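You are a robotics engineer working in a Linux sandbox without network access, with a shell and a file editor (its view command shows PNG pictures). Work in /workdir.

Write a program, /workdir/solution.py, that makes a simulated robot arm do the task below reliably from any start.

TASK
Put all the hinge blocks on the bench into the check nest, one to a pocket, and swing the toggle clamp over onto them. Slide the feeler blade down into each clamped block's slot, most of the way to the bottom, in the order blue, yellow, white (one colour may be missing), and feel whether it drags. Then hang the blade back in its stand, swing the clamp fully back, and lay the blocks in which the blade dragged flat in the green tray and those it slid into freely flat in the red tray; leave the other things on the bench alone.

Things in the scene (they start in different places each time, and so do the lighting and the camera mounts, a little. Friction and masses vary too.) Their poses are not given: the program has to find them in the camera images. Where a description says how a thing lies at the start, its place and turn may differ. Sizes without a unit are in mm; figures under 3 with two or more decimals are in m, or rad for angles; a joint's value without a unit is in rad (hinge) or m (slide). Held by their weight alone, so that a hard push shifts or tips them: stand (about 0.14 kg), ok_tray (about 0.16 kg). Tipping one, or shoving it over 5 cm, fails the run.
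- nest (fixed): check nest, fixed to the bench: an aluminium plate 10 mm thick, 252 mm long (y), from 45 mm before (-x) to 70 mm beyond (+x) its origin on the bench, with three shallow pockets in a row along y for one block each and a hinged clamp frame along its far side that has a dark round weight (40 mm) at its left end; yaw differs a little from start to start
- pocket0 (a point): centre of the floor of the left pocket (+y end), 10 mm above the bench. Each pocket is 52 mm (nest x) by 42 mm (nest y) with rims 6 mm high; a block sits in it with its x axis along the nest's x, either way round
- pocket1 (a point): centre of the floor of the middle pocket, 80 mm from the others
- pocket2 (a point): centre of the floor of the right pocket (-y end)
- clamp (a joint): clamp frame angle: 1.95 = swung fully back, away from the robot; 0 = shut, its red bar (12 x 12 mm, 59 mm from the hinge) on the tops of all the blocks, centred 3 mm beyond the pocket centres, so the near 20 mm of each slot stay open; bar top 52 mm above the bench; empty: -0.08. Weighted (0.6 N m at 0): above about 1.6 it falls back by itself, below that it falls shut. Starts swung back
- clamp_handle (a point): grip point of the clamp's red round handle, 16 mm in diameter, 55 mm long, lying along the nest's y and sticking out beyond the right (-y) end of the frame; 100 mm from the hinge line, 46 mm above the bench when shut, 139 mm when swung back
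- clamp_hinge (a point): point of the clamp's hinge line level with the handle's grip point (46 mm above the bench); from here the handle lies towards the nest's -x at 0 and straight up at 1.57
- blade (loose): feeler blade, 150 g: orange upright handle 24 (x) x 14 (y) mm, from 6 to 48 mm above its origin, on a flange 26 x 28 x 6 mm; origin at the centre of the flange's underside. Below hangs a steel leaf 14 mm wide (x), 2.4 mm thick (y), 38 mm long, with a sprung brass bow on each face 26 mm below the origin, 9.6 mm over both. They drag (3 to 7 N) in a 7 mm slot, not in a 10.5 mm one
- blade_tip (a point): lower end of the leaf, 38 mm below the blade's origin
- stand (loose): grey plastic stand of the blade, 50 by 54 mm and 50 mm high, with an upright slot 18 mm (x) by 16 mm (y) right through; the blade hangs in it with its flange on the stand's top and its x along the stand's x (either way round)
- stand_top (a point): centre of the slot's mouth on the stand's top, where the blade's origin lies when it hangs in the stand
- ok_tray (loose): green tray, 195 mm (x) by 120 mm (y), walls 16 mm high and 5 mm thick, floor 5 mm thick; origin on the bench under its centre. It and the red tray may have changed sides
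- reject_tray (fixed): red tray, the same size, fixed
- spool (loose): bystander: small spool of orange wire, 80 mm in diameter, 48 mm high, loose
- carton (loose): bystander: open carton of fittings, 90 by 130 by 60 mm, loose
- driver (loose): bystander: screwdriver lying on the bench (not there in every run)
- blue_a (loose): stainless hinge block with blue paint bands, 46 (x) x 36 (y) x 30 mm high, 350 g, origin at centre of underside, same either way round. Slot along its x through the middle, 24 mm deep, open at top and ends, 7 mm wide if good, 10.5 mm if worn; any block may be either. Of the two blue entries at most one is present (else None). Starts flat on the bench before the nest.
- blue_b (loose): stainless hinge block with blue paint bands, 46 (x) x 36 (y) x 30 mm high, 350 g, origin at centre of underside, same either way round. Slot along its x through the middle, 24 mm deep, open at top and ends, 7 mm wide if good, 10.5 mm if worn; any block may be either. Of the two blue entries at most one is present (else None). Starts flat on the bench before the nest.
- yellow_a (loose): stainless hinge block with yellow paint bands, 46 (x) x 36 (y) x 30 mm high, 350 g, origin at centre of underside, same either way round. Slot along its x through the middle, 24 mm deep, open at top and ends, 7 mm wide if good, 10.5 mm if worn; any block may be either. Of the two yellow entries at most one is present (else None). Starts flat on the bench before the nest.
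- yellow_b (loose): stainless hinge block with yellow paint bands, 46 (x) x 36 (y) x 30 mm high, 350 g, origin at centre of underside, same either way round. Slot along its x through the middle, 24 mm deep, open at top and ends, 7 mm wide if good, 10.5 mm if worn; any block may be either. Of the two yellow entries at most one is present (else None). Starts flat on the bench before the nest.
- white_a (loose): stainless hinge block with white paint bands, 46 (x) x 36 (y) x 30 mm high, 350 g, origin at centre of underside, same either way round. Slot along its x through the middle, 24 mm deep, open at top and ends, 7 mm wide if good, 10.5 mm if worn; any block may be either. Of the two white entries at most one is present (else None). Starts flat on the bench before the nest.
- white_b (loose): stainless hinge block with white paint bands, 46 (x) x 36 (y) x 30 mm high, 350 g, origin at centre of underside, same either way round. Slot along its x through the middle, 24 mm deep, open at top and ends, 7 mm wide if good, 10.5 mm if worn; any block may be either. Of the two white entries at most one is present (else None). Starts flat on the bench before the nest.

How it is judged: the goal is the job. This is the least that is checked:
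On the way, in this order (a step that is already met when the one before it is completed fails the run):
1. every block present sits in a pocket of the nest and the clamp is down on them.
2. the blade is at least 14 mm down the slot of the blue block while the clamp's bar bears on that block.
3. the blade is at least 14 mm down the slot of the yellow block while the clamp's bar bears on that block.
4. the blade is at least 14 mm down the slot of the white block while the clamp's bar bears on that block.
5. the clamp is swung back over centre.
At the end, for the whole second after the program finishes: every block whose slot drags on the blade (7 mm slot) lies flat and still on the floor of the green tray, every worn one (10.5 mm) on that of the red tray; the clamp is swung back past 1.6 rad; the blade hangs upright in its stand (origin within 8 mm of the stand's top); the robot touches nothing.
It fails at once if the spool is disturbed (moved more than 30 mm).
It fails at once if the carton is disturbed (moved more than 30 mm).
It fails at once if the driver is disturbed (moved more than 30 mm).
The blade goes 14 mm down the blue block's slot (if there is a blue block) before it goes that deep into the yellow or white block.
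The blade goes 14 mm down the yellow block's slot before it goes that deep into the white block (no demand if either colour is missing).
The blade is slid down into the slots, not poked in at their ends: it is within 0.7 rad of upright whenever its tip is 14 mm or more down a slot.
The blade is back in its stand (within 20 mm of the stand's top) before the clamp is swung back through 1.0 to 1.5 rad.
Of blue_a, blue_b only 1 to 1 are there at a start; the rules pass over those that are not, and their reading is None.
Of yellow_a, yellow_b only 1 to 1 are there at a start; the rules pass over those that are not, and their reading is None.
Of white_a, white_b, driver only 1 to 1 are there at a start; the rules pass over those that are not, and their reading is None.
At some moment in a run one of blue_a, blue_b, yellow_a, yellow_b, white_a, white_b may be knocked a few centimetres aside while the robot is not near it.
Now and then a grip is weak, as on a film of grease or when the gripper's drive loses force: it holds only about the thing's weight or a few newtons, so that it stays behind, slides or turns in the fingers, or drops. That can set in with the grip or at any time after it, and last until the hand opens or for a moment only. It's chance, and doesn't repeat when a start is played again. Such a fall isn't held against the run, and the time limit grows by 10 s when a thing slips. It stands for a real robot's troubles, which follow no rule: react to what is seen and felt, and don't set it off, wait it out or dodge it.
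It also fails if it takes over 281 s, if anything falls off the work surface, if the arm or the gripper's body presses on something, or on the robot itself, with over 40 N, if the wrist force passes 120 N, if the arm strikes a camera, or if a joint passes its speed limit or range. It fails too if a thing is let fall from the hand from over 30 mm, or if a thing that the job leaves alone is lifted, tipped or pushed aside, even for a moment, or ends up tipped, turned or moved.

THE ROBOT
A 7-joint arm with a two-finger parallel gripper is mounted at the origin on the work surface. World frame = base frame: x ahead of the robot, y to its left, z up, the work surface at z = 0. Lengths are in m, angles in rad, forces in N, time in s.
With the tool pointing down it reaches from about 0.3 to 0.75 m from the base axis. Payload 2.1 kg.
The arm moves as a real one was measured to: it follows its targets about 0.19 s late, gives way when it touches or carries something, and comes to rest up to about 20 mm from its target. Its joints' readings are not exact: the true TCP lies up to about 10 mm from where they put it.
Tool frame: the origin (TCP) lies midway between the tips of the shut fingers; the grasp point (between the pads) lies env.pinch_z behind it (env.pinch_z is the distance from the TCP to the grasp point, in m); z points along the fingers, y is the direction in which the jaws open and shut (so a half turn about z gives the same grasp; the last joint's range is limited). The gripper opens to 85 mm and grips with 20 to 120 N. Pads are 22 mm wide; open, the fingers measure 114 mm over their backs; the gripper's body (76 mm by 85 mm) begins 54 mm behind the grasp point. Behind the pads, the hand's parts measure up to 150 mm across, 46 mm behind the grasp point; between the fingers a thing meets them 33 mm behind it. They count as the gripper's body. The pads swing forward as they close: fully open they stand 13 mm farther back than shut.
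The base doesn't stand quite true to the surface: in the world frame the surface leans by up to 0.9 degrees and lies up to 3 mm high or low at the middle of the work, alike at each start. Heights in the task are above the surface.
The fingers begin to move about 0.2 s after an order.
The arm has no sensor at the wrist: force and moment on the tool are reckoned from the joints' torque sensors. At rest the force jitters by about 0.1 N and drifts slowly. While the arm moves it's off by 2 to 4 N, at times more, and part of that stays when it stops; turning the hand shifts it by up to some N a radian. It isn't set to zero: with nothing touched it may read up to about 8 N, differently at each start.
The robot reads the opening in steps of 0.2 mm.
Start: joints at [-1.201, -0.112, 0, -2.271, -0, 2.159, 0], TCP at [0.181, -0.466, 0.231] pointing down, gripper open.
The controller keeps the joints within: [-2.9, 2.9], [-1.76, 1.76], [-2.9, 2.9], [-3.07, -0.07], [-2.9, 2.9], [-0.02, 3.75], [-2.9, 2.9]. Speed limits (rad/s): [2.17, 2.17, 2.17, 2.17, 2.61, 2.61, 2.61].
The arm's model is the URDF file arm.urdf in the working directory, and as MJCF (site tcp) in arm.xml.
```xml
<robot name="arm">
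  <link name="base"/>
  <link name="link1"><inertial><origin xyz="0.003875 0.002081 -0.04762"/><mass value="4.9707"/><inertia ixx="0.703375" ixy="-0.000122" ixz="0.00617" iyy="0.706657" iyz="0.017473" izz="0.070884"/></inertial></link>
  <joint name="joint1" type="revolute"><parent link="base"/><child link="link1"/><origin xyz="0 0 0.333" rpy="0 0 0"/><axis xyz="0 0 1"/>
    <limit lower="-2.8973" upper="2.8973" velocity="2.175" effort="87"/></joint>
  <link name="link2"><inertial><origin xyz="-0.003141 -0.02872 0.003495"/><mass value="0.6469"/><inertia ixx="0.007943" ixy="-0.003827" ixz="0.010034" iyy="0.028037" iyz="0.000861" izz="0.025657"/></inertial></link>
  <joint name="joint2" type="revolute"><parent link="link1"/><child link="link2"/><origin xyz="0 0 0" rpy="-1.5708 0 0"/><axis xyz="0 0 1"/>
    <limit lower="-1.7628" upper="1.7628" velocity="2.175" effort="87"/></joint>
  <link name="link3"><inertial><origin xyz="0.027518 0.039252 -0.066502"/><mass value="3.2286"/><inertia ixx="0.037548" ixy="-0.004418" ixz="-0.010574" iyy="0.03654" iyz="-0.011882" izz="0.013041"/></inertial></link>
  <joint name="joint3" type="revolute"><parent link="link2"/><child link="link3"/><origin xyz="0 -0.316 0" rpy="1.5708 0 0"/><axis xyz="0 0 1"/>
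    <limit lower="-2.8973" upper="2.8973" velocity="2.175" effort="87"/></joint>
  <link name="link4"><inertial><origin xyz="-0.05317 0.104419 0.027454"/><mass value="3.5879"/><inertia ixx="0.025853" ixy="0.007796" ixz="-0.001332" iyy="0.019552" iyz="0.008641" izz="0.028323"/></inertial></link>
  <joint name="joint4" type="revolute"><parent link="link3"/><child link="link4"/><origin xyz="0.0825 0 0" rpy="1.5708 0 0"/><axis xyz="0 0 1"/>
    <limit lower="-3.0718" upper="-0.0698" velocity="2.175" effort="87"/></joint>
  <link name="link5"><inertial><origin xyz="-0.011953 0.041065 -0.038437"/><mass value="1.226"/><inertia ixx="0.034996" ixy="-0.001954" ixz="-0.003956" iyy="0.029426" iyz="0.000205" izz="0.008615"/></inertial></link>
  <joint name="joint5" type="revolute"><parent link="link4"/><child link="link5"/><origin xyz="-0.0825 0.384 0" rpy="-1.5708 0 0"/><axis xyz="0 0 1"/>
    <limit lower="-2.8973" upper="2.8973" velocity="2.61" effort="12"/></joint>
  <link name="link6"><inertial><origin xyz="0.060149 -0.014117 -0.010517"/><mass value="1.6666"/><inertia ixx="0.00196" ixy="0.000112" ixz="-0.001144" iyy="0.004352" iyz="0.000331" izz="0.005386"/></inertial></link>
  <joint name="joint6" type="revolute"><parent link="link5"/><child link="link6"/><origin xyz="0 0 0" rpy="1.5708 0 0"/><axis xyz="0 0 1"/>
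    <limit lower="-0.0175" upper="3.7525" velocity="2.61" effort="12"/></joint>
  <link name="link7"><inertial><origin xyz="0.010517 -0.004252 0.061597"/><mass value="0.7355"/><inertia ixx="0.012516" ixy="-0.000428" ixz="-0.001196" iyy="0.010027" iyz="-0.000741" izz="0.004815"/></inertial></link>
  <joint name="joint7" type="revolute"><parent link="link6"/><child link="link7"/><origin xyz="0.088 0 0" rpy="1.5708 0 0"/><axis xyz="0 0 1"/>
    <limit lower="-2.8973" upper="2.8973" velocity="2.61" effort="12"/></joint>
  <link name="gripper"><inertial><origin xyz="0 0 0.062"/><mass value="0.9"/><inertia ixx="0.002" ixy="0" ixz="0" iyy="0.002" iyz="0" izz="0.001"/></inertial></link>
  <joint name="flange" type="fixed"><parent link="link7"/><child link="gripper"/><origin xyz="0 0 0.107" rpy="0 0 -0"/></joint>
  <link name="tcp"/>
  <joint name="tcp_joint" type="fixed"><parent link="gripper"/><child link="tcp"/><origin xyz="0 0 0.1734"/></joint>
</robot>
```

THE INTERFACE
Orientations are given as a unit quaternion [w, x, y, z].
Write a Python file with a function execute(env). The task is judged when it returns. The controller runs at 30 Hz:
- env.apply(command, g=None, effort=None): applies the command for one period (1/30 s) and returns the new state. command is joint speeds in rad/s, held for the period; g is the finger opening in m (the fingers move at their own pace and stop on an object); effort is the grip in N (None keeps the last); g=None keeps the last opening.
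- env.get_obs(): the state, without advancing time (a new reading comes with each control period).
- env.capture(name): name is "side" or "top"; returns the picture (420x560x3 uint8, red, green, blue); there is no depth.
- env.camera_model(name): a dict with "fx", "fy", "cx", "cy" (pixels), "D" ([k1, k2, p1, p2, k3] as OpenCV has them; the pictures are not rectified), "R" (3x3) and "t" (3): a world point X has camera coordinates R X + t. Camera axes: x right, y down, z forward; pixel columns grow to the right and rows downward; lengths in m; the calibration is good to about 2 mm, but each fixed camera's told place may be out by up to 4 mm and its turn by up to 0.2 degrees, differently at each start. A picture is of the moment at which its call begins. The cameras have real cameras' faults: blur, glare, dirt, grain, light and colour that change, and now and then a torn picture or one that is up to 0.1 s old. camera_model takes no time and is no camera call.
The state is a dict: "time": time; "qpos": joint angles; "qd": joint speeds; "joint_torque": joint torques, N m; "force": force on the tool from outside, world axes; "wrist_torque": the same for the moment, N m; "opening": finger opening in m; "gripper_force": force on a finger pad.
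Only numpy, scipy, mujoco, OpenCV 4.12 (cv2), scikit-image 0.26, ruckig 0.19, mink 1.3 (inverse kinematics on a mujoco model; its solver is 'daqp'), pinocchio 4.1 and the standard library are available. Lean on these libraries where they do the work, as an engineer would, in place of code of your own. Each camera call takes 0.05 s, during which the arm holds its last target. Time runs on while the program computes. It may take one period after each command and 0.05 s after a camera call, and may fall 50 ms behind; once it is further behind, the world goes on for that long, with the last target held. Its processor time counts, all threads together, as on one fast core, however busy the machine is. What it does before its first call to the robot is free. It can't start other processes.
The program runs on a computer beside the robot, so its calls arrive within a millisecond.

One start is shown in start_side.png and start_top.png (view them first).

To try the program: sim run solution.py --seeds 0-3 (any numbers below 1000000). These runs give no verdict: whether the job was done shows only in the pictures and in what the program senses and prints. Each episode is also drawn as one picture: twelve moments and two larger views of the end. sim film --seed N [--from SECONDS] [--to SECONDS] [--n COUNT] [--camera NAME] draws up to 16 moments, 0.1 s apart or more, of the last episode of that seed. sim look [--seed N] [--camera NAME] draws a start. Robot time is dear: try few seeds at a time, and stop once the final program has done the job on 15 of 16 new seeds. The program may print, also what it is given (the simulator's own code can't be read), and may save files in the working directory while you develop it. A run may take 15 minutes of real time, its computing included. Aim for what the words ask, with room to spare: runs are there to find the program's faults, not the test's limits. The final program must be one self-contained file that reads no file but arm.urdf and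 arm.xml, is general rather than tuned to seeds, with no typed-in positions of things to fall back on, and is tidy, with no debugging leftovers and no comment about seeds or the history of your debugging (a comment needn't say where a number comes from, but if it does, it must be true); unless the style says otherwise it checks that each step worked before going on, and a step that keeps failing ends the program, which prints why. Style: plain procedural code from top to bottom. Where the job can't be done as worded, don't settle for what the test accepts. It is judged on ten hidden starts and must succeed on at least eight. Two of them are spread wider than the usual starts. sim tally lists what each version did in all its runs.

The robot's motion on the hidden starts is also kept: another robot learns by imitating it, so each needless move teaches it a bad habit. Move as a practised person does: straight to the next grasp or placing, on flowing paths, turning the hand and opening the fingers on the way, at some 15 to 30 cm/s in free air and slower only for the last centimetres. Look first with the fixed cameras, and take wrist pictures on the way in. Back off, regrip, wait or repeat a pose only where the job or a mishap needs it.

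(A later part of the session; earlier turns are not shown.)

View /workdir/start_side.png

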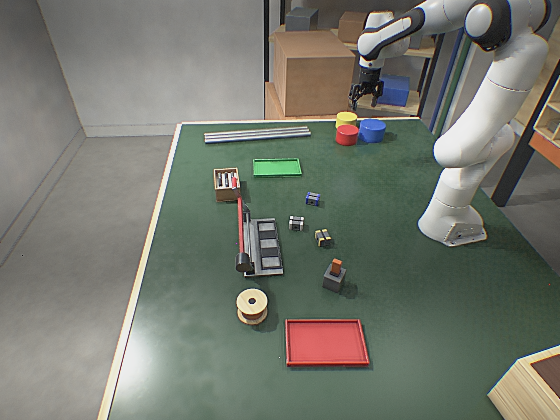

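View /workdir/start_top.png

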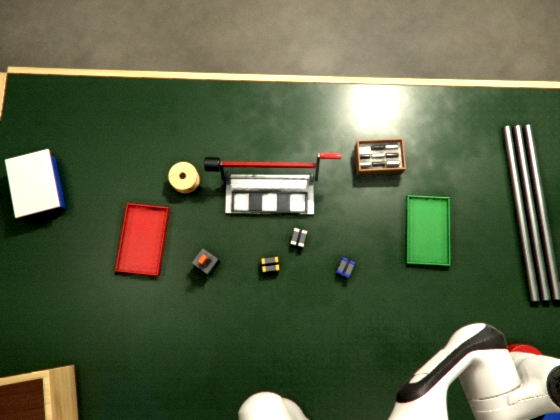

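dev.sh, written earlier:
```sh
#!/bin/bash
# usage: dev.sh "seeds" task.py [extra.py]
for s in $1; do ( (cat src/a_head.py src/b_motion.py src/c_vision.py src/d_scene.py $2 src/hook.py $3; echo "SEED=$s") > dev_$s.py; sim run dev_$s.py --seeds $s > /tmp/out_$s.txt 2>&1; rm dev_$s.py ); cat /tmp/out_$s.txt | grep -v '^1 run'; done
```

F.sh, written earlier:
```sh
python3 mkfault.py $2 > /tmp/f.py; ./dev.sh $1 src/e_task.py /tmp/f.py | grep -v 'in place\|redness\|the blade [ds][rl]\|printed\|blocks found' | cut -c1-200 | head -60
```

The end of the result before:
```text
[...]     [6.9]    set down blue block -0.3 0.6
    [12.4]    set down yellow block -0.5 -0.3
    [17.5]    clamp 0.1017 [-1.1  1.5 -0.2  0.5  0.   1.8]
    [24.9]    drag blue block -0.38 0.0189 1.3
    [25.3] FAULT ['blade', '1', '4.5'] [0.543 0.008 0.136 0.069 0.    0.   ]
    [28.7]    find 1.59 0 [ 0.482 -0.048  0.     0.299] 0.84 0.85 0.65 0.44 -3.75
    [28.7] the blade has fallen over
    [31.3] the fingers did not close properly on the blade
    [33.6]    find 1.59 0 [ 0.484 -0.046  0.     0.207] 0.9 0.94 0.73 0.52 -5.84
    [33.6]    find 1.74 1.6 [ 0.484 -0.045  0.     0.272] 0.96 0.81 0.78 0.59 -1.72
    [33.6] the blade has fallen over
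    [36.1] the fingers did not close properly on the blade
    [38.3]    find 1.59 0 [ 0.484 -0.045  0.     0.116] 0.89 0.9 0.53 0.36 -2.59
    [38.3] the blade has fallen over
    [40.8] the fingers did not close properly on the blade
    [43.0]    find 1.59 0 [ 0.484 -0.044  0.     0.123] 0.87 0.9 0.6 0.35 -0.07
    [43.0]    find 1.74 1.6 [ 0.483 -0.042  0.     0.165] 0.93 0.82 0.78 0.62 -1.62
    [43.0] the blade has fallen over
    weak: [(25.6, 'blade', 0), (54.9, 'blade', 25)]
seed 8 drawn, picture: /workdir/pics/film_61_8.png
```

```bash
cd /workdir; wc -l src/*.py; cat src/a_head.py src/b_motion.py
```

```bash
cd /workdir; cat src/e_task.py
```

```bash
cd /workdir; cat src/c_vision.py src/d_scene.py; cat dev.sh F.sh sub.py
```

```text
  246 src/a_head.py
  161 src/b_motion.py
  296 src/c_vision.py
  211 src/d_scene.py
  674 src/e_task.py
   29 src/hook.py
   19 src/x_cal.py
 1636 total
"""Check hinge blocks with a feeler blade in a clamped nest, then sort them into two trays.

Things are found by matching small 3-D models to the pictures. The errors of the two cameras are
removed by sighting the dark cap on the robot's wrist. Seating and drag are judged by touch.

Everything is in the bench frame (z = 0 on the bench), in m and rad; models are written in mm.
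A thing's place is (x, y, z, yaw); a pose of the hand is (x, y, z, yaw, pitch, roll) of the TCP.
A step that goes wrong raises RuntimeError and is tried again a few times.
"""
from types import SimpleNamespace

import cv2
import mujoco
import numpy as np
import ruckig
from scipy.ndimage import map_coordinates
from scipy.optimize import least_squares
from scipy.spatial.transform import Rotation

cv2.setNumThreads(1)

# ---------------------------------------------------------------------------------- constants

DT = 1 / 30
TRIES = 5
UP = np.array([0.0, 0.0, 1.0])
COLOURS = ("blue", "yellow", "white")

# Calibration of the robot, which is alike at each start.
JOINT_OFFSET = np.array([-2.3, 0.07, 8.7, -0.75, 6.0, -9.0, 18.5]) / 1000
BENCH_TILT = Rotation.from_rotvec([0.0007, 0.0050, 0.0]).as_matrix()
BENCH_ORIGIN = np.array([0.0, 0.0, 0.00045])
CAP = np.array([0.0900, 0.0725, 0.0021, -0.199, 0.030, 0.0356, 0.0346])
CAP_BLOOM = {"top": 0.47, "side": -0.33}

# Model of the arm's servo, fitted to recorded motion.
JOINT_STIFFNESS = np.array([59, 45, 56, 46, 59, 44, 13.4])
TOOL_STIFFNESS = np.repeat([310, 16.5], 3)
JOINT_DAMPING = np.array([7.5, 9.8, 6.9, 8.7, 5.1, 4.3, 1.57])
TOOL_DAMPING = np.repeat([23, 2.2], 3)
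FRICTION = np.array([0.95, 1.08, 0.81, 1.01, 1.40, 1.08, 0.44])
TORQUE_BIAS = np.array([0.16, -0.61, 0.15, 0.33, 0.15, 0.17, -0.05])
HAND_SAG = 3.0
MAX_COMMAND = 0.8 * np.array([2.17] * 4 + [2.61] * 3)

SPEED = 0.30
TURN_SPEED = 1.5
LEAN_SPEED = 0.6
CREEP = 0.02

# Nest frame: origin on the bench under the centre of the middle pocket.
POCKET_Y = {"blue": 0.08, "yellow": 0.0, "white": -0.08}
POCKET_FLOOR = 0.010
RIM_TOP = 0.016
HINGE = np.array([0.062, -0.164, 0.046])
HANDLE_ARM = 0.100
CLAMP_BACK = 1.95
TRAY_FLOOR = 0.005
STAND_TOP = 0.050

BLOCK_HEIGHT, BLOCK_WEIGHT = 0.030, 3.4
BLOCK_GRIP = 0.011          # TCP above the underside of a held block
BLOCK_OPENING = 0.056
GRIP_FORCE = 60
BLADE_LENGTH, BLADE_WEIGHT = 0.038, 1.5
BLADE_GRIP = 0.009          # TCP above the underside of the flange
HANDLE_WIDTH = 0.016
CLAMP_PULL, HANDLE_FRICTION = 6.0, 3.0
SLOT_DEPTH, FEEL_DEPTH = 0.024, 0.020
DRAG_THRESHOLD = 2.7
BYSTANDER_TOP = 0.060

# ---------------------------------------------------------------------------------- kinematics

ARM = mujoco.MjModel.from_xml_path("arm.xml")
ARM.body_pos[1] = BENCH_TILT.T @ (ARM.body_pos[1] - BENCH_ORIGIN)
ARM.body_quat[1] = Rotation.from_matrix(BENCH_TILT.T).as_quat(scalar_first=True)
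ARM_DATA = mujoco.MjData(ARM)
POINT_DOWN = np.diag([1.0, -1.0, -1.0])


def turn(yaw):
    c, s = np.cos(yaw), np.sin(yaw)
    return np.array([[c, -s, 0], [s, c, 0], [0, 0, 1]])


def to_bench(place, points):
    return np.asarray(points) @ turn(place[3]).T + place[:3]


def to_local(place, points):
    return (np.asarray(points) - place[:3]) @ turn(place[3])


def distance(a, b):
    """Horizontal distance between two places or poses."""
    return np.linalg.norm(a[:2] - b[:2])


def bearing(place):
    return np.arctan2(place[1], place[0])


def nearest_yaw(yaw, near):
    """The yaw, or its half turn, that is closest to `near`."""
    return near + (yaw - near + np.pi / 2) % np.pi - np.pi / 2


def hand_axes(pose):
    return Rotation.from_euler("ZYX", pose[3:]).as_matrix() @ POINT_DOWN


def forward(q):
    """Position, axes and Jacobian of the TCP for the joint readings q."""
    ARM_DATA.qpos[:] = q + JOINT_OFFSET
    mujoco.mj_kinematics(ARM, ARM_DATA)
    mujoco.mj_comPos(ARM, ARM_DATA)
    jacobian = np.zeros((6, 7))
    mujoco.mj_jacSite(ARM, ARM_DATA, jacobian[:3], jacobian[3:], 0)
    return ARM_DATA.site_xpos[0].copy(), ARM_DATA.site_xmat[0].reshape(3, 3).copy(), jacobian


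def inverse(pose, q):
    """Joint readings near q for a pose of the hand; joint 3 keeps its angle."""
    axes, q, free = hand_axes(pose), q.copy(), [0, 1, 3, 4, 5, 6]
    for _ in range(30):
        position, now, jacobian = forward(q)
        error = np.r_[pose[:3] - position, Rotation.from_matrix(axes @ now.T).as_rotvec()]
        if np.abs(error).max() < 1e-5:
            if np.all((q > ARM.jnt_range[:, 0] + 0.06) & (q < ARM.jnt_range[:, 1] - 0.06)):
                return q
            break
        change = np.linalg.solve(jacobian[:, free], error)
        q[free] += change / max(1, np.abs(change).max() / 0.4)
    raise RuntimeError("a pose is out of the arm's reach")


def hand_pose(robot):
    position, axes, _ = forward(robot.obs["qpos"])
    angles = Rotation.from_matrix(axes @ POINT_DOWN).as_euler("ZYX")
    angles[0] += 2 * np.pi * np.round((robot.pose[3] - angles[0]) / (2 * np.pi))
    return np.r_[position, angles]


# ---------------------------------------------------------------------------------- servo

def connect(env):
    obs = env.get_obs()
    q = obs["qpos"]
    robot = SimpleNamespace(
        env=env, obs=obs, pose=np.zeros(6), velocity=np.zeros(6), plan=[q] * 5,
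        integral=np.zeros(7), slip_sign=np.zeros(7), load=np.zeros(3), carried=np.zeros(3),
        opening=obs["opening"], effort=40, held=None, weak=False, forces=[obs["force"]] * 12,
        cameras={}, told={}, cap_sightings=[], tie_points=[])
    robot.pose = hand_pose(robot)
    jacobian = forward(q)[2]
    robot.target = q + np.linalg.solve(stiffness(jacobian), TORQUE_BIAS + jacobian[2] * HAND_SAG)
    for name in ("top", "side"):
        camera = env.camera_model(name)
        robot.told[name] = dict(camera, name=name, R=camera["R"] @ BENCH_TILT,
                                t=camera["t"] + camera["R"] @ BENCH_ORIGIN)
    robot.cameras = dict(robot.told)
    return robot


def stiffness(jacobian):
    return np.diag(JOINT_STIFFNESS) + jacobian.T @ (TOOL_STIFFNESS[:, None] * jacobian)


def plan_ahead(robot, pose):
    robot.plan = robot.plan[1:] + [inverse(pose, robot.plan[-1])]
    robot.velocity = (pose - robot.pose) / DT
    robot.pose = np.array(pose)


def servo(robot, pose, integrate=True):
    """One control period. The pose is reached four periods later: that lead covers the arm's delay,
    and the joint target is offset by the torque that inertia, damping, friction and load need."""
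    plan_ahead(robot, pose)
    due, following, before, centre, after = robot.plan
    speed = (after - before) / (2 * DT)
    error = due - robot.obs["qpos"]
    coming_error = error + 0.04 * ((following - due) / DT - robot.obs["qd"])

    jacobian = forward(centre)[2]
    mujoco.mj_crb(ARM, ARM_DATA)
    inertial = np.zeros(7)
    mujoco.mj_mulM(ARM, ARM_DATA, inertial, (after - 2 * centre + before) / DT ** 2)
    spring = stiffness(jacobian)
    robot.slip_sign += 0.6 * (np.tanh((speed + 6 * coming_error) / 0.012) - robot.slip_sign)
    robot.carried += 0.25 * (robot.load - robot.carried)
    if integrate:
        robot.integral = np.clip(robot.integral + 2.2 * DT * spring @ error, -4, 4)
    torque = (inertial + JOINT_DAMPING * speed + jacobian.T @ (TOOL_DAMPING * (jacobian @ speed))
              + 0.9 * FRICTION * robot.slip_sign + TORQUE_BIAS
              + jacobian[:3].T @ (HAND_SAG * UP + robot.carried) + robot.integral)
    target = centre + 0.9 * coming_error + np.linalg.solve(spring, torque)

    command = np.clip((target - robot.target) / DT, -MAX_COMMAND, MAX_COMMAND)
    robot.target = robot.target + command * DT
    robot.obs = robot.env.apply(command, robot.opening, robot.effort)
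    robot.forces = robot.forces[1:] + [robot.obs["force"]]


def recent_force(robot):
    return np.median(robot.forces, axis=0)


def halt(robot):
    velocity = robot.velocity
    for share in np.linspace(0.85, 0, 7):
        servo(robot, robot.pose + share * velocity * DT, integrate=False)


def hold(robot, seconds):
    for _ in range(round(seconds / DT)):
        servo(robot, robot.pose)


def relax(robot):
    """Stop pushing: take the place where the hand is as the place where it should be."""
    robot.pose = np.r_[hand_pose(robot)[:3], robot.pose[3:]]
    robot.plan = [inverse(robot.pose, robot.plan[-1])] * 5
    robot.velocity = np.zeros(6)


def step(robot, pose, integrate=True):
    """One control period, watching for a lost grip and for a collision."""
    servo(robot, pose, integrate)
    if robot.held and robot.obs["gripper_force"] < 0.7 * robot.effort:
        robot.weak = True
    if robot.held and robot.obs["opening"] < robot.held.model.width - 0.005:
        thing, robot.held, robot.load = robot.held, None, np.zeros(3)
        thing.place, thing.pixel = np.r_[hand_pose(robot)[:2], thing.place[2:]], None
        thing.lost = True
        halt(robot)
        raise RuntimeError(f"the {thing.name} slipped out of the fingers")
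    if np.linalg.norm(robot.forces[-2:] - recent_force(robot), axis=1).min() > 18:
        relax(robot)
        raise RuntimeError("the hand ran into something")


def follow(robot, path):
    for pose in path:
        step(robot, pose)


# ---------------------------------------------------------------------------------- paths

def profile(length, speed, first=0.0, last=0.0):
    """Jerk-limited progress over a length, one value for each control period."""
    if length < 1e-4:
        return np.array([length])
    goal = ruckig.InputParameter(1)
    goal.current_position, goal.target_position = [0.0], [length]
    goal.current_velocity, goal.target_velocity = [first], [last]
    goal.max_velocity, goal.max_acceleration, goal.max_jerk = [speed], [0.8], [4.0]
    trajectory = ruckig.Trajectory(1)
    ruckig.Ruckig(1).calculate(goal, trajectory)
    times = np.linspace(0, trajectory.duration, int(np.ceil(trajectory.duration / DT)) + 1)[1:]
    return np.array([trajectory.at_time(t)[0][0] for t in times])


def hand_points(opening, held=None, pitch=0.0):
    """Points on the underside of the hand and its load, from the TCP, with z up."""
    half = opening / 2
    points = [(x, s * y, z) for s in (-1, 1) for depth, y, z in (
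        (0.012, half, 0.002), (0.013, half + 0.0145, 0.004), (0.014, half + 0.022, 0.035),
        (0.017, half + 0.033, 0.048), (0.018, 0.070, 0.075), (0.040, 0.020, 0.073),
        (0.020, 0.0, 0.050)) for x in (-depth, 0, depth)]
    if abs(pitch) > 0.1:
        points += [(x, y, z) for x in (-0.055, 0.055) for y in (-0.04, 0, 0.04) for z in (0.12, 0.16, 0.2, 0.24)]
        points = list(Rotation.from_euler("y", pitch).apply(points))
    if held:
        points += [(x, y, -held.hang - held.below) for x in (-held.length / 2, 0, held.length / 2)
                   for y in (-held.model.width / 2, 0, held.model.width / 2)]
    return np.array(points)


def obstacles(scene, skip=None):
    """Everything that stands on the bench, as (place, x range, y range, top)."""
    nest = scene.nest.place
    found = [(nest, (-0.035, 0.080), (-0.126, 0.126), RIM_TOP)]
    if scene.clamp_shut:
        found += [(nest, (-0.003, 0.075), (-0.135, 0.135), 0.052),
                  (nest, (-0.017, 0.023), (0.135, 0.172), 0.066),
                  (nest, (-0.046, 0.070), (-0.190, -0.129), 0.054)]
    else:
        found += [(nest, (0.052, 0.075), (-0.135, 0.135), 0.054),
                  (nest, (0.064, 0.104), (-0.135, 0.172), 0.122),
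                  (nest, (0.085, 0.108), (-0.190, -0.129), 0.148)]
    found += [(tray.place, (-0.098, 0.098), (-0.060, 0.060), 0.016) for tray in scene.trays.values()]
    found += [(scene.stand.place, (-0.025, 0.025), (-0.027, 0.027), STAND_TOP)]
    for thing in [scene.blade, *scene.blocks]:
        if thing is not skip:
            low, high = thing.model.quads.min(axis=(0, 1)), thing.model.quads.max(axis=(0, 1))
            found.append((thing.place, (low[0], high[0]), (low[1], high[1]), thing.place[2] + high[2]))
    return found


def side_gap(obstacle, points):
    """Horizontal distance of points from an obstacle, negative over it."""
    place, x, y, _ = obstacle
    beyond = np.abs(to_local(place, points)[..., :2] - [np.mean(x), np.mean(y)]) - np.ptp([x, y], axis=1) / 2
    return np.linalg.norm(beyond.clip(0), axis=-1) + beyond.max(axis=-1).clip(max=0)


def room_for(points, around):
    """The smallest sideways gap between some points and those obstacles that reach up to them."""
    return min(np.where(points[..., 2] < obstacle[3] + 0.002, side_gap(obstacle, points), 1).min()
               for obstacle in around)


def route(robot, scene, goal, floor=0.0, creep=0.0):
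    """A path that rises, crosses and sinks to the goal, the three blended as far as the things in the
    way allow. It crosses no lower than `floor` and ends at the downward speed `creep`."""
    start = robot.pose
    goal = np.r_[goal, np.zeros(6 - len(goal))]
    change = (goal - start) * [1, 1, 0, 1, 1, 1]
    twist = max(np.abs(change[3:]).max(), abs(change[3] - bearing(goal) + bearing(start)))
    turn_speed = LEAN_SPEED if max(abs(start[4]), abs(goal[4])) > 0.1 else TURN_SPEED
    length = max(distance(start, goal), twist * SPEED / turn_speed, 1e-6)
    across = np.r_[0, profile(length, SPEED)]
    poses = start + np.outer(across / length, change)

    shape = np.vstack([hand_points(max(robot.obs["opening"], robot.opening), robot.held, pitch)
                       for pitch in {round(start[4], 1), round(goal[4], 1)}])
    points = np.array([to_bench(pose[:4], shape) for pose in poses])
    needed = np.where((across > 0.03) & (across < length - 0.03), floor, 0)
    for obstacle in obstacles(scene, robot.held):
        height = obstacle[3] + (0.022 if robot.held else 0.014) - shape[:, 2]
        needed = np.maximum(needed, np.where(side_gap(obstacle, points) < 0.015, height, 0).max(axis=1))
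    needed[(across < 0.003) | (across > length - 0.003)] = 0

    cruise = max(needed.max() + 0.018, start[2], goal[2] + (0.004 if creep else 0))
    rise = np.r_[0, profile(cruise - start[2], 0.22, first=max(robot.velocity[2], 0))]
    sink = np.r_[0, profile(cruise - goal[2], 0.2, last=creep)]

    def heights(ticks, sink_at):
        return start[2] + rise.take(ticks, mode="clip") - sink.take(ticks - sink_at, mode="clip")

    def clear(cross_at, sink_at):
        return np.all(heights(cross_at + np.arange(len(poses)), sink_at) >= needed - 1e-4)

    cross_at = next(k for k in range(len(rise) + 1) if clear(k, 10 ** 6))
    earliest = max(cross_at + len(poses), len(rise)) - len(sink) + (3 if creep else 0)
    sink_at = next(k for k in range(max(earliest, 0), 10 ** 6) if clear(cross_at, k))
    ticks = np.arange(1, sink_at + len(sink))
    path = poses.take(ticks - cross_at, axis=0, mode="clip")
    path[:, 2] = heights(ticks, sink_at)
    return path


def lift(robot, height):
    follow(robot, robot.pose + np.outer(profile(abs(height), 0.2), [0, 0, np.sign(height), 0, 0, 0]))


def lower_to_touch(robot, lowest, push=4.5):
    """Creep down until something pushes back; returns whether that happened above `lowest`."""
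    free = recent_force(robot)[2]
    while robot.pose[2] > lowest:
        step(robot, robot.pose - [0, 0, CREEP * DT, 0, 0, 0])
        if robot.obs["force"][2] - free > push:
            relax(robot)
            return True
    return False


# ---------------------------------------------------------------------------------- fingers

def close_on(robot, thing, effort, meanwhile=None):
    robot.opening, robot.effort = 0.0, effort
    hold(robot, 0.2)
    if meanwhile:
        meanwhile()
    openings = [1.0, 1.0]
    while len(openings) < 45:
        servo(robot, robot.pose, integrate=False)
        openings.append(robot.obs["opening"])
        if openings[-3] - openings[-1] < 0.0005 and (robot.obs["gripper_force"] > 1 or len(openings) > 15):
            break
    thing.lost = not -0.004 < robot.obs["opening"] - thing.model.width < 0.002
    if thing.lost:
        raise RuntimeError(f"the fingers did not close properly on the {thing.name}")
    relax(robot)
    thing.shift = -to_local(robot.pose[:4], thing.place[:3])[0]
    thing.hang = robot.pose[2] - thing.place[2]
    robot.held, robot.load, robot.weak = thing, thing.weight * UP, False


def held_place(robot, z):
    """The place of the held thing, which rests at height z."""
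    return np.r_[to_bench(robot.pose[:4], [-robot.held.shift, 0, 0])[:2], z, robot.pose[3]]


def let_go(robot, opening, meanwhile=None):
    robot.opening, robot.held, robot.load = opening, None, np.zeros(3)
    for _ in range(3):
        servo(robot, robot.pose, integrate=False)
    if meanwhile:
        meanwhile()
    for _ in range(30):
        if robot.obs["opening"] > opening - 0.005:
            return
        servo(robot, robot.pose, integrate=False)
    raise RuntimeError("the fingers did not open")
```

```text

# ---------------------------------------------------------------------------------- looking again

def pocket_of(scene, block):
    nest = scene.nest.place
    return np.r_[to_bench(nest, [0, POCKET_Y[block.colour], POCKET_FLOOR]), nest[3]]


def is_seated(scene, block):
    pocket = pocket_of(scene, block)
    askew = abs(nearest_yaw(block.place[3] - pocket[3], 0))
    inside = np.all(np.abs(to_local(pocket, block.place[:3])) < [0.0042, 0.0042, 0.002])
    return inside and askew < 0.15 and not block.model.tip


def tray_for(scene, block):
    return scene.trays["green" if block.drags else "red"]


def is_sorted(scene, block):
    local = to_local(tray_for(scene, block).place, to_bench(block.place, block.model.quads))
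    return np.all(np.abs(local) < [0.0935, 0.056, TRAY_FLOOR + BLOCK_HEIGHT + 0.002]) and not block.model.tip


def ground_under(scene, place):
    """Height of the surface on which a block at this place would lie."""
    x, y, _ = to_local(scene.nest.place, place[:3])
    if abs(x) < 0.004 and min(abs(y - middle) for middle in POCKET_Y.values()) < 0.004:
        return POCKET_FLOOR
    if -0.04 < x < 0.08 and abs(y) < 0.13:
        return RIM_TOP - 0.002
    for tray in scene.trays.values():
        if np.all(np.abs(to_local(tray.place, place[:3])[:2]) < [0.0975, 0.06]):
            return TRAY_FLOOR
    return 0.0


def camera_for(robot, scene, q, block, margin=0.02):
    """A camera that has a free view of the block with the arm at q, or None."""
    point = block.place[:3] + block.model.mark
    for name, camera in robot.cameras.items():
        handle = scene.stand.place[:3] + [0, 0, 0.07] - point
        ray = (eye(camera) - point) / np.linalg.norm(eye(camera) - point)
        behind_stand = handle @ ray > 0 and np.linalg.norm(np.cross(handle, ray)) < 0.04
        if in_view(camera, q, point, margin) and not behind_stand:
            return name
    return None


def is_in_place(robot, scene, block, name, picture):
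    """Whether the picture shows the block where it is thought to be."""
    fit = refine(picture, robot.cameras[name], block.model, block.place, scene.backdrops[name])
    print("   in place?", block.name, name, ((fit.place - block.place) * 1e3).round(1), round(fit.explained, 2), round(fit.likeness, 2))  # DEV
    return (fit.likeness > 0.35 and fit.explained + fit.likeness > 1.15
            and distance(fit.place, block.place) < 0.0045 and abs(fit.place[3] - block.place[3]) < 0.2)


def confirm_blocks(robot, scene, blocks):
    """Look at those blocks that are in view; any that is not in its place is marked lost. Returns the
    number of pictures taken."""
    pictures, taken = {}, 0
    for block in blocks:
        name = camera_for(robot, scene, robot.obs["qpos"], block)
        for retake in (False, True) if name else ():
            if retake or name not in pictures:
                pictures[name], taken = photograph(robot, name), taken + 1
            block.lost = not is_in_place(robot, scene, block, name, pictures[name])
            if not block.lost:
                break
    return taken


def follow_looking(robot, scene, path, blocks):
    """Follow a path, and look at some blocks near its end before the arm hides them. Stops and
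    returns False if one of them has moved."""
    q, look_at, most = robot.plan[-1], 0, 0
    for k in range(len(path) - 10, 3, -4):
        if most == len(blocks):
            break
        q = inverse(path[k - 4], q)
        seen = sum(camera_for(robot, scene, q, block, 0.025) is not None for block in blocks)
        if seen > most:
            look_at, most = k, seen
    follow(robot, path[:look_at])
    taken = confirm_blocks(robot, scene, blocks) if most else 0
    if any(block.lost for block in blocks):
        halt(robot)
        return False
    missed = round(1.3 * taken)
    for pose in path[look_at:look_at + missed]:
        plan_ahead(robot, pose)
    follow(robot, path[look_at + missed:])
    return True


def clear_the_view(robot, scene, point, margin):
    """Move the hand the shortest way that lets both cameras see round a point."""
    def is_clear(q):
        return in_view(robot.cameras["top"], q, point, margin) and in_view(robot.cameras["side"], q, point, 0.04)

    if is_clear(robot.plan[-1]):
        return
    spots = [np.r_[radius * np.cos(a), radius * np.sin(a), 0.14, np.clip(robot.pose[3], a - 2.3, a + 2.3), 0, 0]
             for radius in (0.33, 0.42) for a in np.linspace(-1.2, 1.2, 17)]
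    spots.sort(key=lambda spot: distance(spot, robot.pose))
    spot = next((spot for spot in spots if is_clear(inverse(spot, robot.plan[-1]))), spots[-1])
    follow(robot, route(robot, scene, spot, floor=BYSTANDER_TOP + 0.02))
    hold(robot, 0.15)


def handle_colour(fit, model):
    first = 1 + 6 * model.materials.index("orange")
    return fit.colours[first:first + 6].mean(axis=0)


def sightings(robot, scene, thing, model, pictures, reach):
    """Fits of one model of a thing round its last known place, as (score, model, place). They are
    found from above; the side picture tests them and shows if they are perched on something."""
    top, side = robot.cameras["top"], robot.cameras["side"]
    others = [other.place for other in scene.blocks if other is not thing and not other.lost]
    yaws = np.arange(24 if model.tip else 12) * np.pi / 12
    found = []
    for guess in search(pictures["top"], top, model, thing.place[:3], (reach, reach), yaws,
                        4 if reach < 0.1 else 7, on_bench=False):
        if thing is not scene.blade and any(distance(guess, place) < 0.025 for place in others):
            continue
        fit = refine(pictures["top"], top, model, guess, scene.backdrops["top"])
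        if fit.likeness < 0.55 or fit.explained < 0.55:
            continue
        if thing is scene.blade and np.any(np.diff(handle_colour(fit, model)) > -10):
            continue
        if model is BLADE_MODEL and min(distance(fit.place, block.place) for block in scene.blocks) > 0.03:
            continue
        place, score = fit.place, fit.explained + fit.likeness
        upward = eye(top) - place[:3] - model.mark
        upward /= upward[2]
        if model is not BLADE_MODEL:
            place[:3] += upward * (ground_under(scene, place) - place[2])
        tests = [refine(pictures["side"], side, model, place + np.r_[upward, 0] * rise, scene.backdrops["side"])
                 for rise in (0, 0.008, 0.02)]
        test = max(tests, key=lambda test: test.explained + test.likeness)
        slant = eye(side) - test.place[:3] - model.mark
        spread = upward - slant / slant[2]
        gap = test.place[:3] - place[:3]
        rise = (gap - gap[2] * slant / slant[2]) @ spread / (spread @ spread)
        if test.explained > 0.7 and abs(rise) > 0.0024:
            place[:3] += upward * max(rise, -place[2])
        print("   find", round(model.tip, 2), round(getattr(model, "spin", 0), 1), place.round(3), *np.round([fit.explained, fit.likeness, test.explained, test.likeness, rise * 1e3], 2))  # DEV
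        if score > 1.35:
            found.append((score + 0.6 * max(test.explained + test.likeness, 0.6), model, place))
    return found


def find_again(robot, scene, thing, upright, lying):
    """Find a thing that is not where it was thought to be, upright or in one of its lying poses."""
    hold(robot, 0.2)
    for margin in (0.05, 0.2):
        clear_the_view(robot, scene, thing.place[:3], margin)
        pictures = {name: photograph(robot, name, 3) for name in robot.cameras}
        found = sightings(robot, scene, thing, upright, pictures, margin + 0.03) if upright else []
        if thing is scene.blade or not any(score > 2.72 for score, _, _ in found):
            found += [one for model in lying for one in sightings(robot, scene, thing, model, pictures, margin + 0.03)]
        if found:
            _, thing.model, place = max(found, key=lambda one: one[0])
            put_at(thing, place)
            thing.lost = False
            return
    raise RuntimeError(f"the {thing.name} is nowhere to be seen")


def find_lost_blocks(robot, scene):
    for block in scene.blocks:
        if block.lost and block is not robot.held:
            find_again(robot, scene, block, BLOCK_MODELS[block.colour], LYING_BLOCKS[block.colour])


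# ---------------------------------------------------------------------------------- fallen things

def clear_ground(scene, thing, lean):
    """A place on the bench, its x across the arm, where the hand can lean both ways over a thing."""
    points = np.vstack([hand_points(0.07, None, pitch) for pitch in (-lean, 0, lean)] + [thing.model.quads.reshape(-1, 3)])
    points = np.vstack([points, points * [-1, 1, 1]])
    spots = [np.r_[radius * np.cos(a), radius * np.sin(a), 0, a + np.pi / 2]
             for radius in (0.44, 0.40, 0.36) for a in np.linspace(-0.5, 0.5, 11)]
    around = obstacles(scene, thing)
    return max(spots, key=lambda spot: min(room_for(to_bench(spot, points), around), 0.025)
               - 0.02 * distance(spot, thing.place))


def take_upright(robot, scene, thing):
    """Move a lying thing to clear ground, grasp it there with the hand leaning towards its top, and
    lean the hand the other way, which turns the thing upright (an upturned block, onto its end)."""
    print(f"the {thing.name} has fallen over")
    model = thing.model
    upturned = model.tip > 3
    lean = np.pi / 4 if upturned else model.tip / 2
    grip, opening = max(model.height, 0.013), model.width + 0.024
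    spot = clear_ground(scene, thing, lean)

    robot.opening = opening
    yaw = nearest_yaw(thing.place[3], bearing(thing.place))
    follow(robot, route(robot, scene, np.r_[thing.place[:3] + grip * UP, yaw], BYSTANDER_TOP + 0.015))
    close_on(robot, thing, GRIP_FORCE)
    turned = nearest_yaw(spot[3], yaw)
    follow(robot, route(robot, scene, np.r_[spot[:2], grip + 0.02, turned], BYSTANDER_TOP + 0.04, CREEP))
    lower_to_touch(robot, 0.006, 3.5)
    put_at(thing, np.r_[held_place(robot, 0)[:3], thing.place[3] + turned - yaw])
    let_go(robot, opening)

    yaw = bearing(spot) + (thing.place[3] - bearing(spot)) % (2 * np.pi) - np.pi
    if abs(yaw - turned) > 1:
        follow(robot, route(robot, scene, np.r_[thing.place[:2], 0.07, yaw]))
    follow(robot, route(robot, scene, np.r_[thing.place[:2], grip, yaw, -lean]))
    close_on(robot, thing, GRIP_FORCE)
    axis = np.array([np.sin(model.tip), 0, np.cos(model.tip)])
    origin = to_local(robot.pose[:4], to_bench(thing.place, model.height * UP - model.middle * axis))
    origin = Rotation.from_euler("y", 2 * lean).apply(origin)
    thing.shift, thing.hang = -origin[0], 0.023 if upturned else -origin[2]
    lift(robot, 0.04 + thing.below)
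    follow(robot, route(robot, scene, np.r_[robot.pose[:4], lean]))


def lay_down(robot):
    """Put down a held thing whose pose is no longer known, to be found afresh."""
    thing = robot.held
    lower_to_touch(robot, 0.009, 3.5)
    put_at(thing, np.r_[robot.pose[:2], 0, robot.pose[3]])
    thing.lost = True
    let_go(robot, thing.model.width + 0.03)
    lift(robot, 0.06)


def stand_block_up(robot, scene, block):
    take_upright(robot, scene, block)
    lift(robot, block.hang + 0.012 - robot.pose[2])
    lay_down(robot)


def stand_blade_up(robot, scene):
    """Hang a fallen blade in its stand. The hand leans away from the robot, clear of the wrist's
    singular pose."""
    take_upright(robot, scene, scene.blade)
    stand = scene.stand.place
    hang_blade(robot, scene, nearest_yaw(stand[3] + scene.blade.model.spin, bearing(stand)))
    lift(robot, 0.06)


# ---------------------------------------------------------------------------------- blocks

def block_grasp(scene, block, near_yaw):
    """A grasp across the block's slot that keeps clear of its neighbours: pose, opening and gap."""
    around, options = obstacles(scene, block), []
    for shift in (0.0, 0.005, -0.005, 0.01, -0.01):
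        pose = np.r_[to_bench(block.place, [shift, 0, BLOCK_GRIP]), nearest_yaw(block.place[3], near_yaw)]
        for opening in (BLOCK_OPENING, 0.050, 0.044):
            options.append((pose, opening, room_for(to_bench(pose, hand_points(opening)), around)))
            if options[-1][2] > 0.006:
                return options[-1]
    return max(options, key=lambda option: option[2])


def pick_block(robot, scene, block, near_yaw):
    """Grasp a block, with a last look at it on the way in. On the first way in the hand pauses above
    the block for the cameras to be corrected. Returns False if the block has moved."""
    pose, robot.opening, _ = block_grasp(scene, block, near_yaw)
    floor = 0.0 if block.drags is None else BYSTANDER_TOP + 0.015
    if not robot.cap_sightings:
        follow(robot, route(robot, scene, pose + [0, 0, 0.08, 0], floor))
        hold(robot, 0.13)
        sight_cap(robot, scene)
        confirm_blocks(robot, scene, [block])
        if block.lost:
            return False
        pose, robot.opening, _ = block_grasp(scene, block, near_yaw)
        follow(robot, route(robot, scene, pose))
    elif not follow_looking(robot, scene, route(robot, scene, pose, floor), [block]):
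        return False
    close_on(robot, block, GRIP_FORCE, lambda: sight_cap(robot, scene))
    return True


def work_into_pocket(robot):
    """Slide a block that may be resting on the rim round a small circle, pressing lightly, until it
    drops in."""
    centre = robot.pose.copy()
    for share in np.linspace(0, 1, 50):
        radius, angle = 0.0045 * min(1, 6 * share, 6 - 6 * share), 3 * np.pi * share
        step(robot, centre + [radius * np.cos(angle), radius * np.sin(angle), -0.007, 0, 0, 0], integrate=False)
        if hand_pose(robot)[2] < centre[2] - 0.003:
            break
    for _ in range(6):
        step(robot, np.r_[hand_pose(robot)[:2], robot.pose[2:]], integrate=False)
    relax(robot)


def set_down(robot, scene, block, place, floor):
    """Carry the held block to a place, lower it until it touches and let go. A grip that weakens
    during the lift puts the block back. Returns False if a block near that place has moved."""
    goal = np.r_[to_bench(place, [block.shift, 0, block.hang]), place[3]]
    source = np.r_[robot.pose[:2], block.place[2] + block.hang, robot.pose[3]]
    path = route(robot, scene, goal + [0, 0, 0.009, 0], floor, CREEP)
    lifting = sum(distance(pose, source) < 0.004 for pose in path) if distance(source, block.place) < 0.015 else 0
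    for pose in path[:lifting]:
        step(robot, pose)
        if robot.weak and robot.velocity[2] >= 0:
            halt(robot)
            follow(robot, route(robot, scene, source + [0, 0, 0.012, 0], creep=CREEP))
            lower_to_touch(robot, source[2] - 0.002)
            let_go(robot, BLOCK_OPENING)
            raise RuntimeError(f"the grip on the {block.name} was weak")
    neighbours = [other for other in scene.blocks if other is not block and distance(other.place, place) < 0.1]
    if not follow_looking(robot, scene, path[lifting:], neighbours):
< truncated lines 313-360 >
...robot, scene, block, place, BYSTANDER_TOP + 0.012 + block.hang if to_tray else 0.0)
    raise RuntimeError(f"the {block.name} does not stay where it is put")


# ---------------------------------------------------------------------------------- clamp

def handle_pose(robot, scene, angle, yaw, rolled, radius=HANDLE_ARM):
    """Hand pose for a clamp angle, after the handle has turned by `rolled` between the pads: it rolls
    towards the fingertips, so it is first taken a little deep."""
    point = HINGE + radius * np.array([-np.cos(angle), 0, np.sin(angle)])
    point[2] += HANDLE_WIDTH / 2 * (rolled - 0.85) - robot.env.pinch_z
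    return np.r_[to_bench(scene.nest.place, point), yaw, 0, 0]


def clamp_looks_shut(robot, scene):
    picture, redness = photograph(robot, "side"), []
    for angle in (0, CLAMP_BACK):
        bar = [HINGE * [1, 0, 1] + [-0.059 * np.cos(angle), y, 0.059 * np.sin(angle)] for y in np.linspace(-0.1, 0.1, 21)]
        u, v = np.rint(project(robot.cameras["side"], to_bench(scene.nest.place, bar))).astype(int).T
        redness.append(np.mean(picture[v, u, 0] - picture[v, u, 1]))
    print("   redness", redness)  # DEV
    return redness[0] > redness[1]


def swing_clamp(robot, scene, shut):
    """Take the clamp by its handle and swing it shut or back, the hand upright and giving way along
    the lever. It is left alone if a last look shows a block or the blade out of place."""
    if scene.clamp_unsure:
        hold(robot, 0.6)
        scene.clamp_shut, scene.clamp_unsure = clamp_looks_shut(robot, scene), False
    if scene.clamp_shut == shut:
        return
    nest = scene.nest.place
    start, end, sense = (CLAMP_BACK, 0.05, -1) if shut else (0.0, CLAMP_BACK - 0.03, 1)
    next_yaw = nearest_yaw(scene.stand.place[3], nest[3]) if shut else nest[3]
    yaw = nearest_yaw(nest[3] + np.pi / 2, (robot.pose[3] + next_yaw) / 2)
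    pose = handle_pose(robot, scene, start, yaw, 0)
    path = route(robot, scene, pose, BYSTANDER_TOP + 0.015)
    follow(robot, path[:len(path) // 2])
    robot.opening = 0.040
    follow(robot, path[len(path) // 2:])

    if shut:
        confirm_blocks(robot, scene, scene.blocks)
    else:
        confirm_blade(robot, scene)
    if any(thing.lost for thing in (scene.blocks if shut else [scene.blade])):
        return
    handle = SimpleNamespace(name="clamp handle", place=pose[:4], weight=0.0,
                             model=SimpleNamespace(width=HANDLE_WIDTH, tip=0.0))
    scene.clamp_unsure = True
    close_on(robot, handle, 20)

    radius, offset = HANDLE_ARM, robot.pose - pose
    arc = profile(abs(end - start) * HANDLE_ARM, 0.15, last=CREEP if shut else 0) / HANDLE_ARM
    for k, rolled in enumerate(arc):
        angle = start + sense * rolled
        outward = turn(nest[3]) @ [-np.cos(angle), 0, np.sin(angle)]
        backward = turn(nest[3]) @ [np.sin(angle), 0, np.cos(angle)]
        tracking = forward(robot.obs["qpos"])[0] - forward(robot.plan[0])[0]
        radius += 0.1 * tracking @ outward
        robot.load = backward * (CLAMP_PULL * np.cos(angle) + sense * HANDLE_FRICTION)
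        step(robot, handle_pose(robot, scene, angle, yaw, rolled, radius) + offset * 0.8 ** k)
    if shut and not lower_to_touch(robot, robot.pose[2] - 0.025, 4.0):
        let_go(robot, 0.040)
        raise RuntimeError("the clamp did not come down on the blocks")
    print("   clamp", round(radius, 4), ((hand_pose(robot) - handle_pose(robot, scene, 0 if shut else end, yaw, 1.95)) * 1e3).round(1))  # DEV
    proud = hand_pose(robot)[2] - handle_pose(robot, scene, 0, yaw, CLAMP_BACK)[2]
    scene.clamp_proud = shut and proud > 0.0045 and not robot.weak
    let_go(robot, 0.040)
    scene.clamp_shut, scene.clamp_unsure = clamp_looks_shut(robot, scene), False
    if scene.clamp_shut != shut:
        raise RuntimeError("the clamp did not stay where it was swung")


# ---------------------------------------------------------------------------------- blade

def slide(robot, height, speed, free, last=0.0, give=True, limit=22):
    """Move the held blade straight up or down to a height of the hand, leaning into any drag; `free`
    is the upward force read without contact. With `give` the hand yields across the leaf. A lift
    stops when the grip weakens, a descent when it is blocked by more than `limit`. Returns whether it
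    got there, and the hand's height and the upward force at each period."""
    start, trace = robot.pose[2], []
    sense = np.sign(height - start)
    heights = start + sense * profile(abs(height - start), speed, max(sense * robot.velocity[2], 0), last)
    through = True
    for k, z in enumerate(np.r_[heights, [height] * (0 if last else 30)]):
        pose, now = np.r_[robot.pose[:2], z, robot.pose[3:]], hand_pose(robot)
        if k >= len(heights) and sense * (height - now[2]) < 0.0015:
            break
        if give:
            across = turn(pose[3])[:, 1]
            pose[:3] += 0.3 * across * (across @ (now - pose)[:3])
        robot.load = UP * (BLADE_WEIGHT - 0.65 * (robot.obs["force"][2] - free))
        step(robot, pose, integrate=k >= len(heights))
        trace.append((hand_pose(robot)[2], robot.obs["force"][2]))
        if robot.weak if sense > 0 else robot.obs["force"][2] - free > limit:
            through = False
            break
    robot.load = UP * BLADE_WEIGHT
    if not through:
        relax(robot)
    return through, np.array(trace)


def regrip_blade(robot, scene, level, free):
    """Push the blade home where it stands, its flange at `level`, and take a fresh grip on it."""
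    print("taking a fresh grip on the blade")
    slide(robot, level + BLADE_GRIP - 0.008, 0.04, free, limit=18)
    put_at(scene.blade, held_place(robot, level))
    let_go(robot, 0.026)
    lift(robot, level + BLADE_GRIP - robot.pose[2])
    close_on(robot, scene.blade, GRIP_FORCE)


def draw_blade(robot, scene, level, depth, speed, free):
    """Lift the blade out of a slot, in which it would rest `depth` deep with its flange at `level`."""
    for _ in range(TRIES):
        if slide(robot, level + scene.blade.hang + depth, speed, free, last=speed)[0]:
            return
        regrip_blade(robot, scene, level, free)
    raise RuntimeError("the grip on the blade stays weak")


def take_blade(robot, scene):
    blade = scene.blade
    if blade.lost or blade.model.tip:
        find_blade(robot, scene)
    robot.opening = 0.040
    yaw = nearest_yaw(blade.place[3], scene.nest.place[3])
    follow(robot, route(robot, scene, np.r_[blade.place[:3] + BLADE_GRIP * UP, yaw]))
    close_on(robot, blade, GRIP_FORCE, lambda: sight_cap(robot, scene))
    put_at(blade, held_place(robot, blade.place[2]))
    draw_blade(robot, scene, blade.place[2], BLADE_LENGTH, 0.08, recent_force(robot)[2] - BLADE_WEIGHT)
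    if distance(blade.place, scene.stand.place) < 0.02:
        put_at(scene.stand, blade.place * [1, 1, 0, 1])


def drag_in(trace, mouth):
    """Upward force with the bows inside the slot, less that with the bows above it."""
    depth = mouth - trace[:, 0]
    inside, outside = trace[depth > 0.012, 1], trace[depth < 0.005, 1]
    return np.median(inside) - np.median(outside) if min(len(inside), len(outside)) > 2 else np.nan


def feel_slot(robot, scene, block):
    """Slide the blade down the part of the slot that the clamp's bar leaves open, and out again."""
    blade = scene.blade
    if not robot.held:
        take_blade(robot, scene)
    place = np.r_[block.place[:3], nearest_yaw(block.place[3], scene.nest.place[3])]
    along = -0.014 - to_local(scene.nest.place, place[:3])[0] / 2
    aside = (0, 0, 0.003, -0.003, 0)[block.misses]
    mouth = np.r_[to_bench(place, [along + blade.shift, aside, BLOCK_HEIGHT + BLADE_LENGTH + blade.hang]), place[3]]
    resting = place[2] + BLOCK_HEIGHT - SLOT_DEPTH + BLADE_LENGTH

    follow(robot, route(robot, scene, mouth + [0, 0, 0.008, 0], creep=CREEP))
    free = recent_force(robot)[2]
    through, down = slide(robot, mouth[2] - 0.005, CREEP, free, last=CREEP, give=False)
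    if through:
        free = np.median(down[:, 1])
        through, deeper = slide(robot, mouth[2] - FEEL_DEPTH, CREEP, free)
        down = np.vstack([down, deeper])
    reached = mouth[2] - hand_pose(robot)[2]
    if reached < 0.003:
        block.misses += 1
        lift(robot, 0.03)
        if block.misses == 1:
            hang_blade(robot, scene)
        raise RuntimeError(f"the blade did not enter the slot of the {block.name}")
    if robot.weak or not through:
        regrip_blade(robot, scene, resting, free)
    draw_blade(robot, scene, resting, SLOT_DEPTH + 0.002, 0.05, free)

    pushed = drag_in(down, mouth[2])
    print("   drag", block.name, round(pushed, 2), round(reached, 4), (down[:, 1].max() - free).round(1))  # DEV
    if not through or reached < 0.017 or np.isnan(pushed):
        raise RuntimeError(f"the blade's stroke in the {block.name} was cut short")
    block.drags = pushed > DRAG_THRESHOLD


def hang_blade(robot, scene, yaw=None):
    """Lower the blade into its stand until the flange rests; a tip that lands beside the slot is
    lifted and tried a little further along."""
    blade, stand = scene.blade, scene.stand
    if not robot.held:
        take_blade(robot, scene)
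    place = np.r_[stand.place[:3], nearest_yaw(stand.place[3], robot.pose[3]) if yaw is None else yaw]
    for x, y in ((0, 0), (3.5, 0), (-3.5, 0), (7, 0), (-7, 0), (0, 7), (0, -7), (11, 0), (-11, 0)):
        home = np.r_[to_bench(place, [blade.shift + x / 1000, y / 1000, STAND_TOP + blade.hang]), place[3]]
        follow(robot, route(robot, scene, np.r_[home + [0, 0, BLADE_LENGTH + 0.008, 0], robot.pose[4]], creep=0.04))
        free = recent_force(robot)[2]
        if slide(robot, home[2] + 0.005, 0.05, free, last=CREEP, give=False, limit=7)[0]:
            lower_to_touch(robot, home[2] - 0.008)
        print("   hung", ((robot.pose[:4] - home) * 1e3).round(1))  # DEV
        if robot.pose[2] - home[2] < BLADE_LENGTH - 0.011:
            put_at(blade, np.r_[held_place(robot, STAND_TOP)[:3], stand.place[3]])
            let_go(robot, blade.model.width + 0.026)
            blade.model = BLADE_MODEL
            return
        lift(robot, 0.008)
    raise RuntimeError("the blade did not go into its stand")


def confirm_blade(robot, scene):
    """Look whether the blade hangs in its stand; if not, it is marked lost."""
    for name, frames in (("side", 1), ("top", 3)):
        fit = refine_near(photograph(robot, name, frames), robot.cameras[name], STAND_MODEL, scene.stand.place, 0.008)
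        red, green, blue = handle_colour(fit, STAND_MODEL)
        print("   blade?", name, ((fit.place - scene.stand.place) * 1e3).round(1), round(fit.explained, 2), round(fit.likeness, 2), red, green, blue)  # DEV
        scene.blade.lost = fit.explained < 0.75 or red - green < 14
        if not scene.blade.lost:
            return


def find_blade(robot, scene):
    """Find a lost blade: in its stand, standing in a block's slot, or fallen over."""
    blade = scene.blade
    if distance(blade.place, scene.stand.place) < 0.03:
        clear_the_view(robot, scene, scene.stand.place[:3], 0.05)
        confirm_blade(robot, scene)
        if not blade.lost:
            blade.model = BLADE_MODEL
            fit = refine_near(photograph(robot, "top", 3), robot.cameras["top"], STAND_MODEL, scene.stand.place)
            put_at(scene.stand, fit.place)
            put_at(blade, fit.place + [0, 0, STAND_TOP, 0])
            return
    in_slot = min(distance(blade.place, block.place) for block in scene.blocks) < 0.03
    blade.place[2] = POCKET_FLOOR + BLOCK_HEIGHT - SLOT_DEPTH + BLADE_LENGTH if in_slot else 0.0
    find_again(robot, scene, blade, BLADE_MODEL if in_slot else None, LYING_BLADES)
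    if blade.model.tip:
        stand_blade_up(robot, scene)


# ---------------------------------------------------------------------------------- the job

def attempt(robot, scene, action, *arguments):
    """Do a step; after a mishap, get clear and do it again."""
    for _ in range(TRIES):
        try:
            return action(robot, scene, *arguments)
        except RuntimeError as trouble:
            print(reason := str(trouble))
        halt(robot)
        if robot.held and robot.held.model.tip:
            lay_down(robot)
        elif any(robot.held is thing for thing in (scene.blade, *scene.blocks)):
            lift(robot, 0.015)
        else:
            let_go(robot, min(robot.obs["opening"] + 0.02, 0.07) if robot.obs["opening"] > 0.01 else 0.04)
    raise RuntimeError(f"{reason}, after {TRIES} tries")


def next_to_load(robot, scene, waiting):
    """The nearest of the blocks that the fingers can get round."""
    def cost(block):
        gap = block_grasp(scene, block, scene.nest.place[3])[2]
        return distance(block.place, robot.pose) + 200 * max(0, 0.006 - gap)
    return min(waiting, key=cost)


def do_job(robot):
    scene = survey(robot)
    print("blocks found:", ", ".join(block.colour for block in scene.blocks))

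    for _ in range(TRIES):
        waiting = [block for block in scene.blocks if block.lost or not is_seated(scene, block)]
        while waiting:
            block = next_to_load(robot, scene, waiting)
            attempt(robot, scene, move_block, block)
            waiting = [other for other in waiting if other is not block]
        attempt(robot, scene, swing_clamp, True)
        if scene.clamp_shut and not scene.clamp_proud:
            break
        if scene.clamp_shut:
            print("the clamp stopped short: a block stands proud")
            attempt(robot, scene, swing_clamp, False)
            for block in scene.blocks:
                block.lost = True
    else:
        raise RuntimeError("the blocks would not stay in their pockets")

    for block in scene.blocks:
        attempt(robot, scene, feel_slot, block)
        print(f"{block.name}: the blade", "drags" if block.drags else "slides freely")
    for _ in range(TRIES):
        attempt(robot, scene, hang_blade)
        attempt(robot, scene, swing_clamp, False)
        if not scene.clamp_shut:
            break
    else:
        raise RuntimeError("the blade would not stay in its stand")

    for _ in range(TRIES):
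        waiting = [block for block in scene.blocks if block.lost or not is_sorted(scene, block)]
        if not waiting:
            return
        while waiting:
            block = min(waiting, key=lambda block: distance(block.place, robot.pose))
            attempt(robot, scene, move_block, block)
            waiting = [other for other in waiting if other is not block]
        if robot.pose[2] < 0.1:
            lift(robot, 0.11 - robot.pose[2])
            hold(robot, 0.13)
        confirm_blocks(robot, scene, scene.blocks)
    raise RuntimeError("the blocks would not stay in their trays")


def execute(env):
    robot = connect(env)
    try:
        do_job(robot)
        print("done")
    except RuntimeError as trouble:
        print(f"stopped: {trouble}")
```

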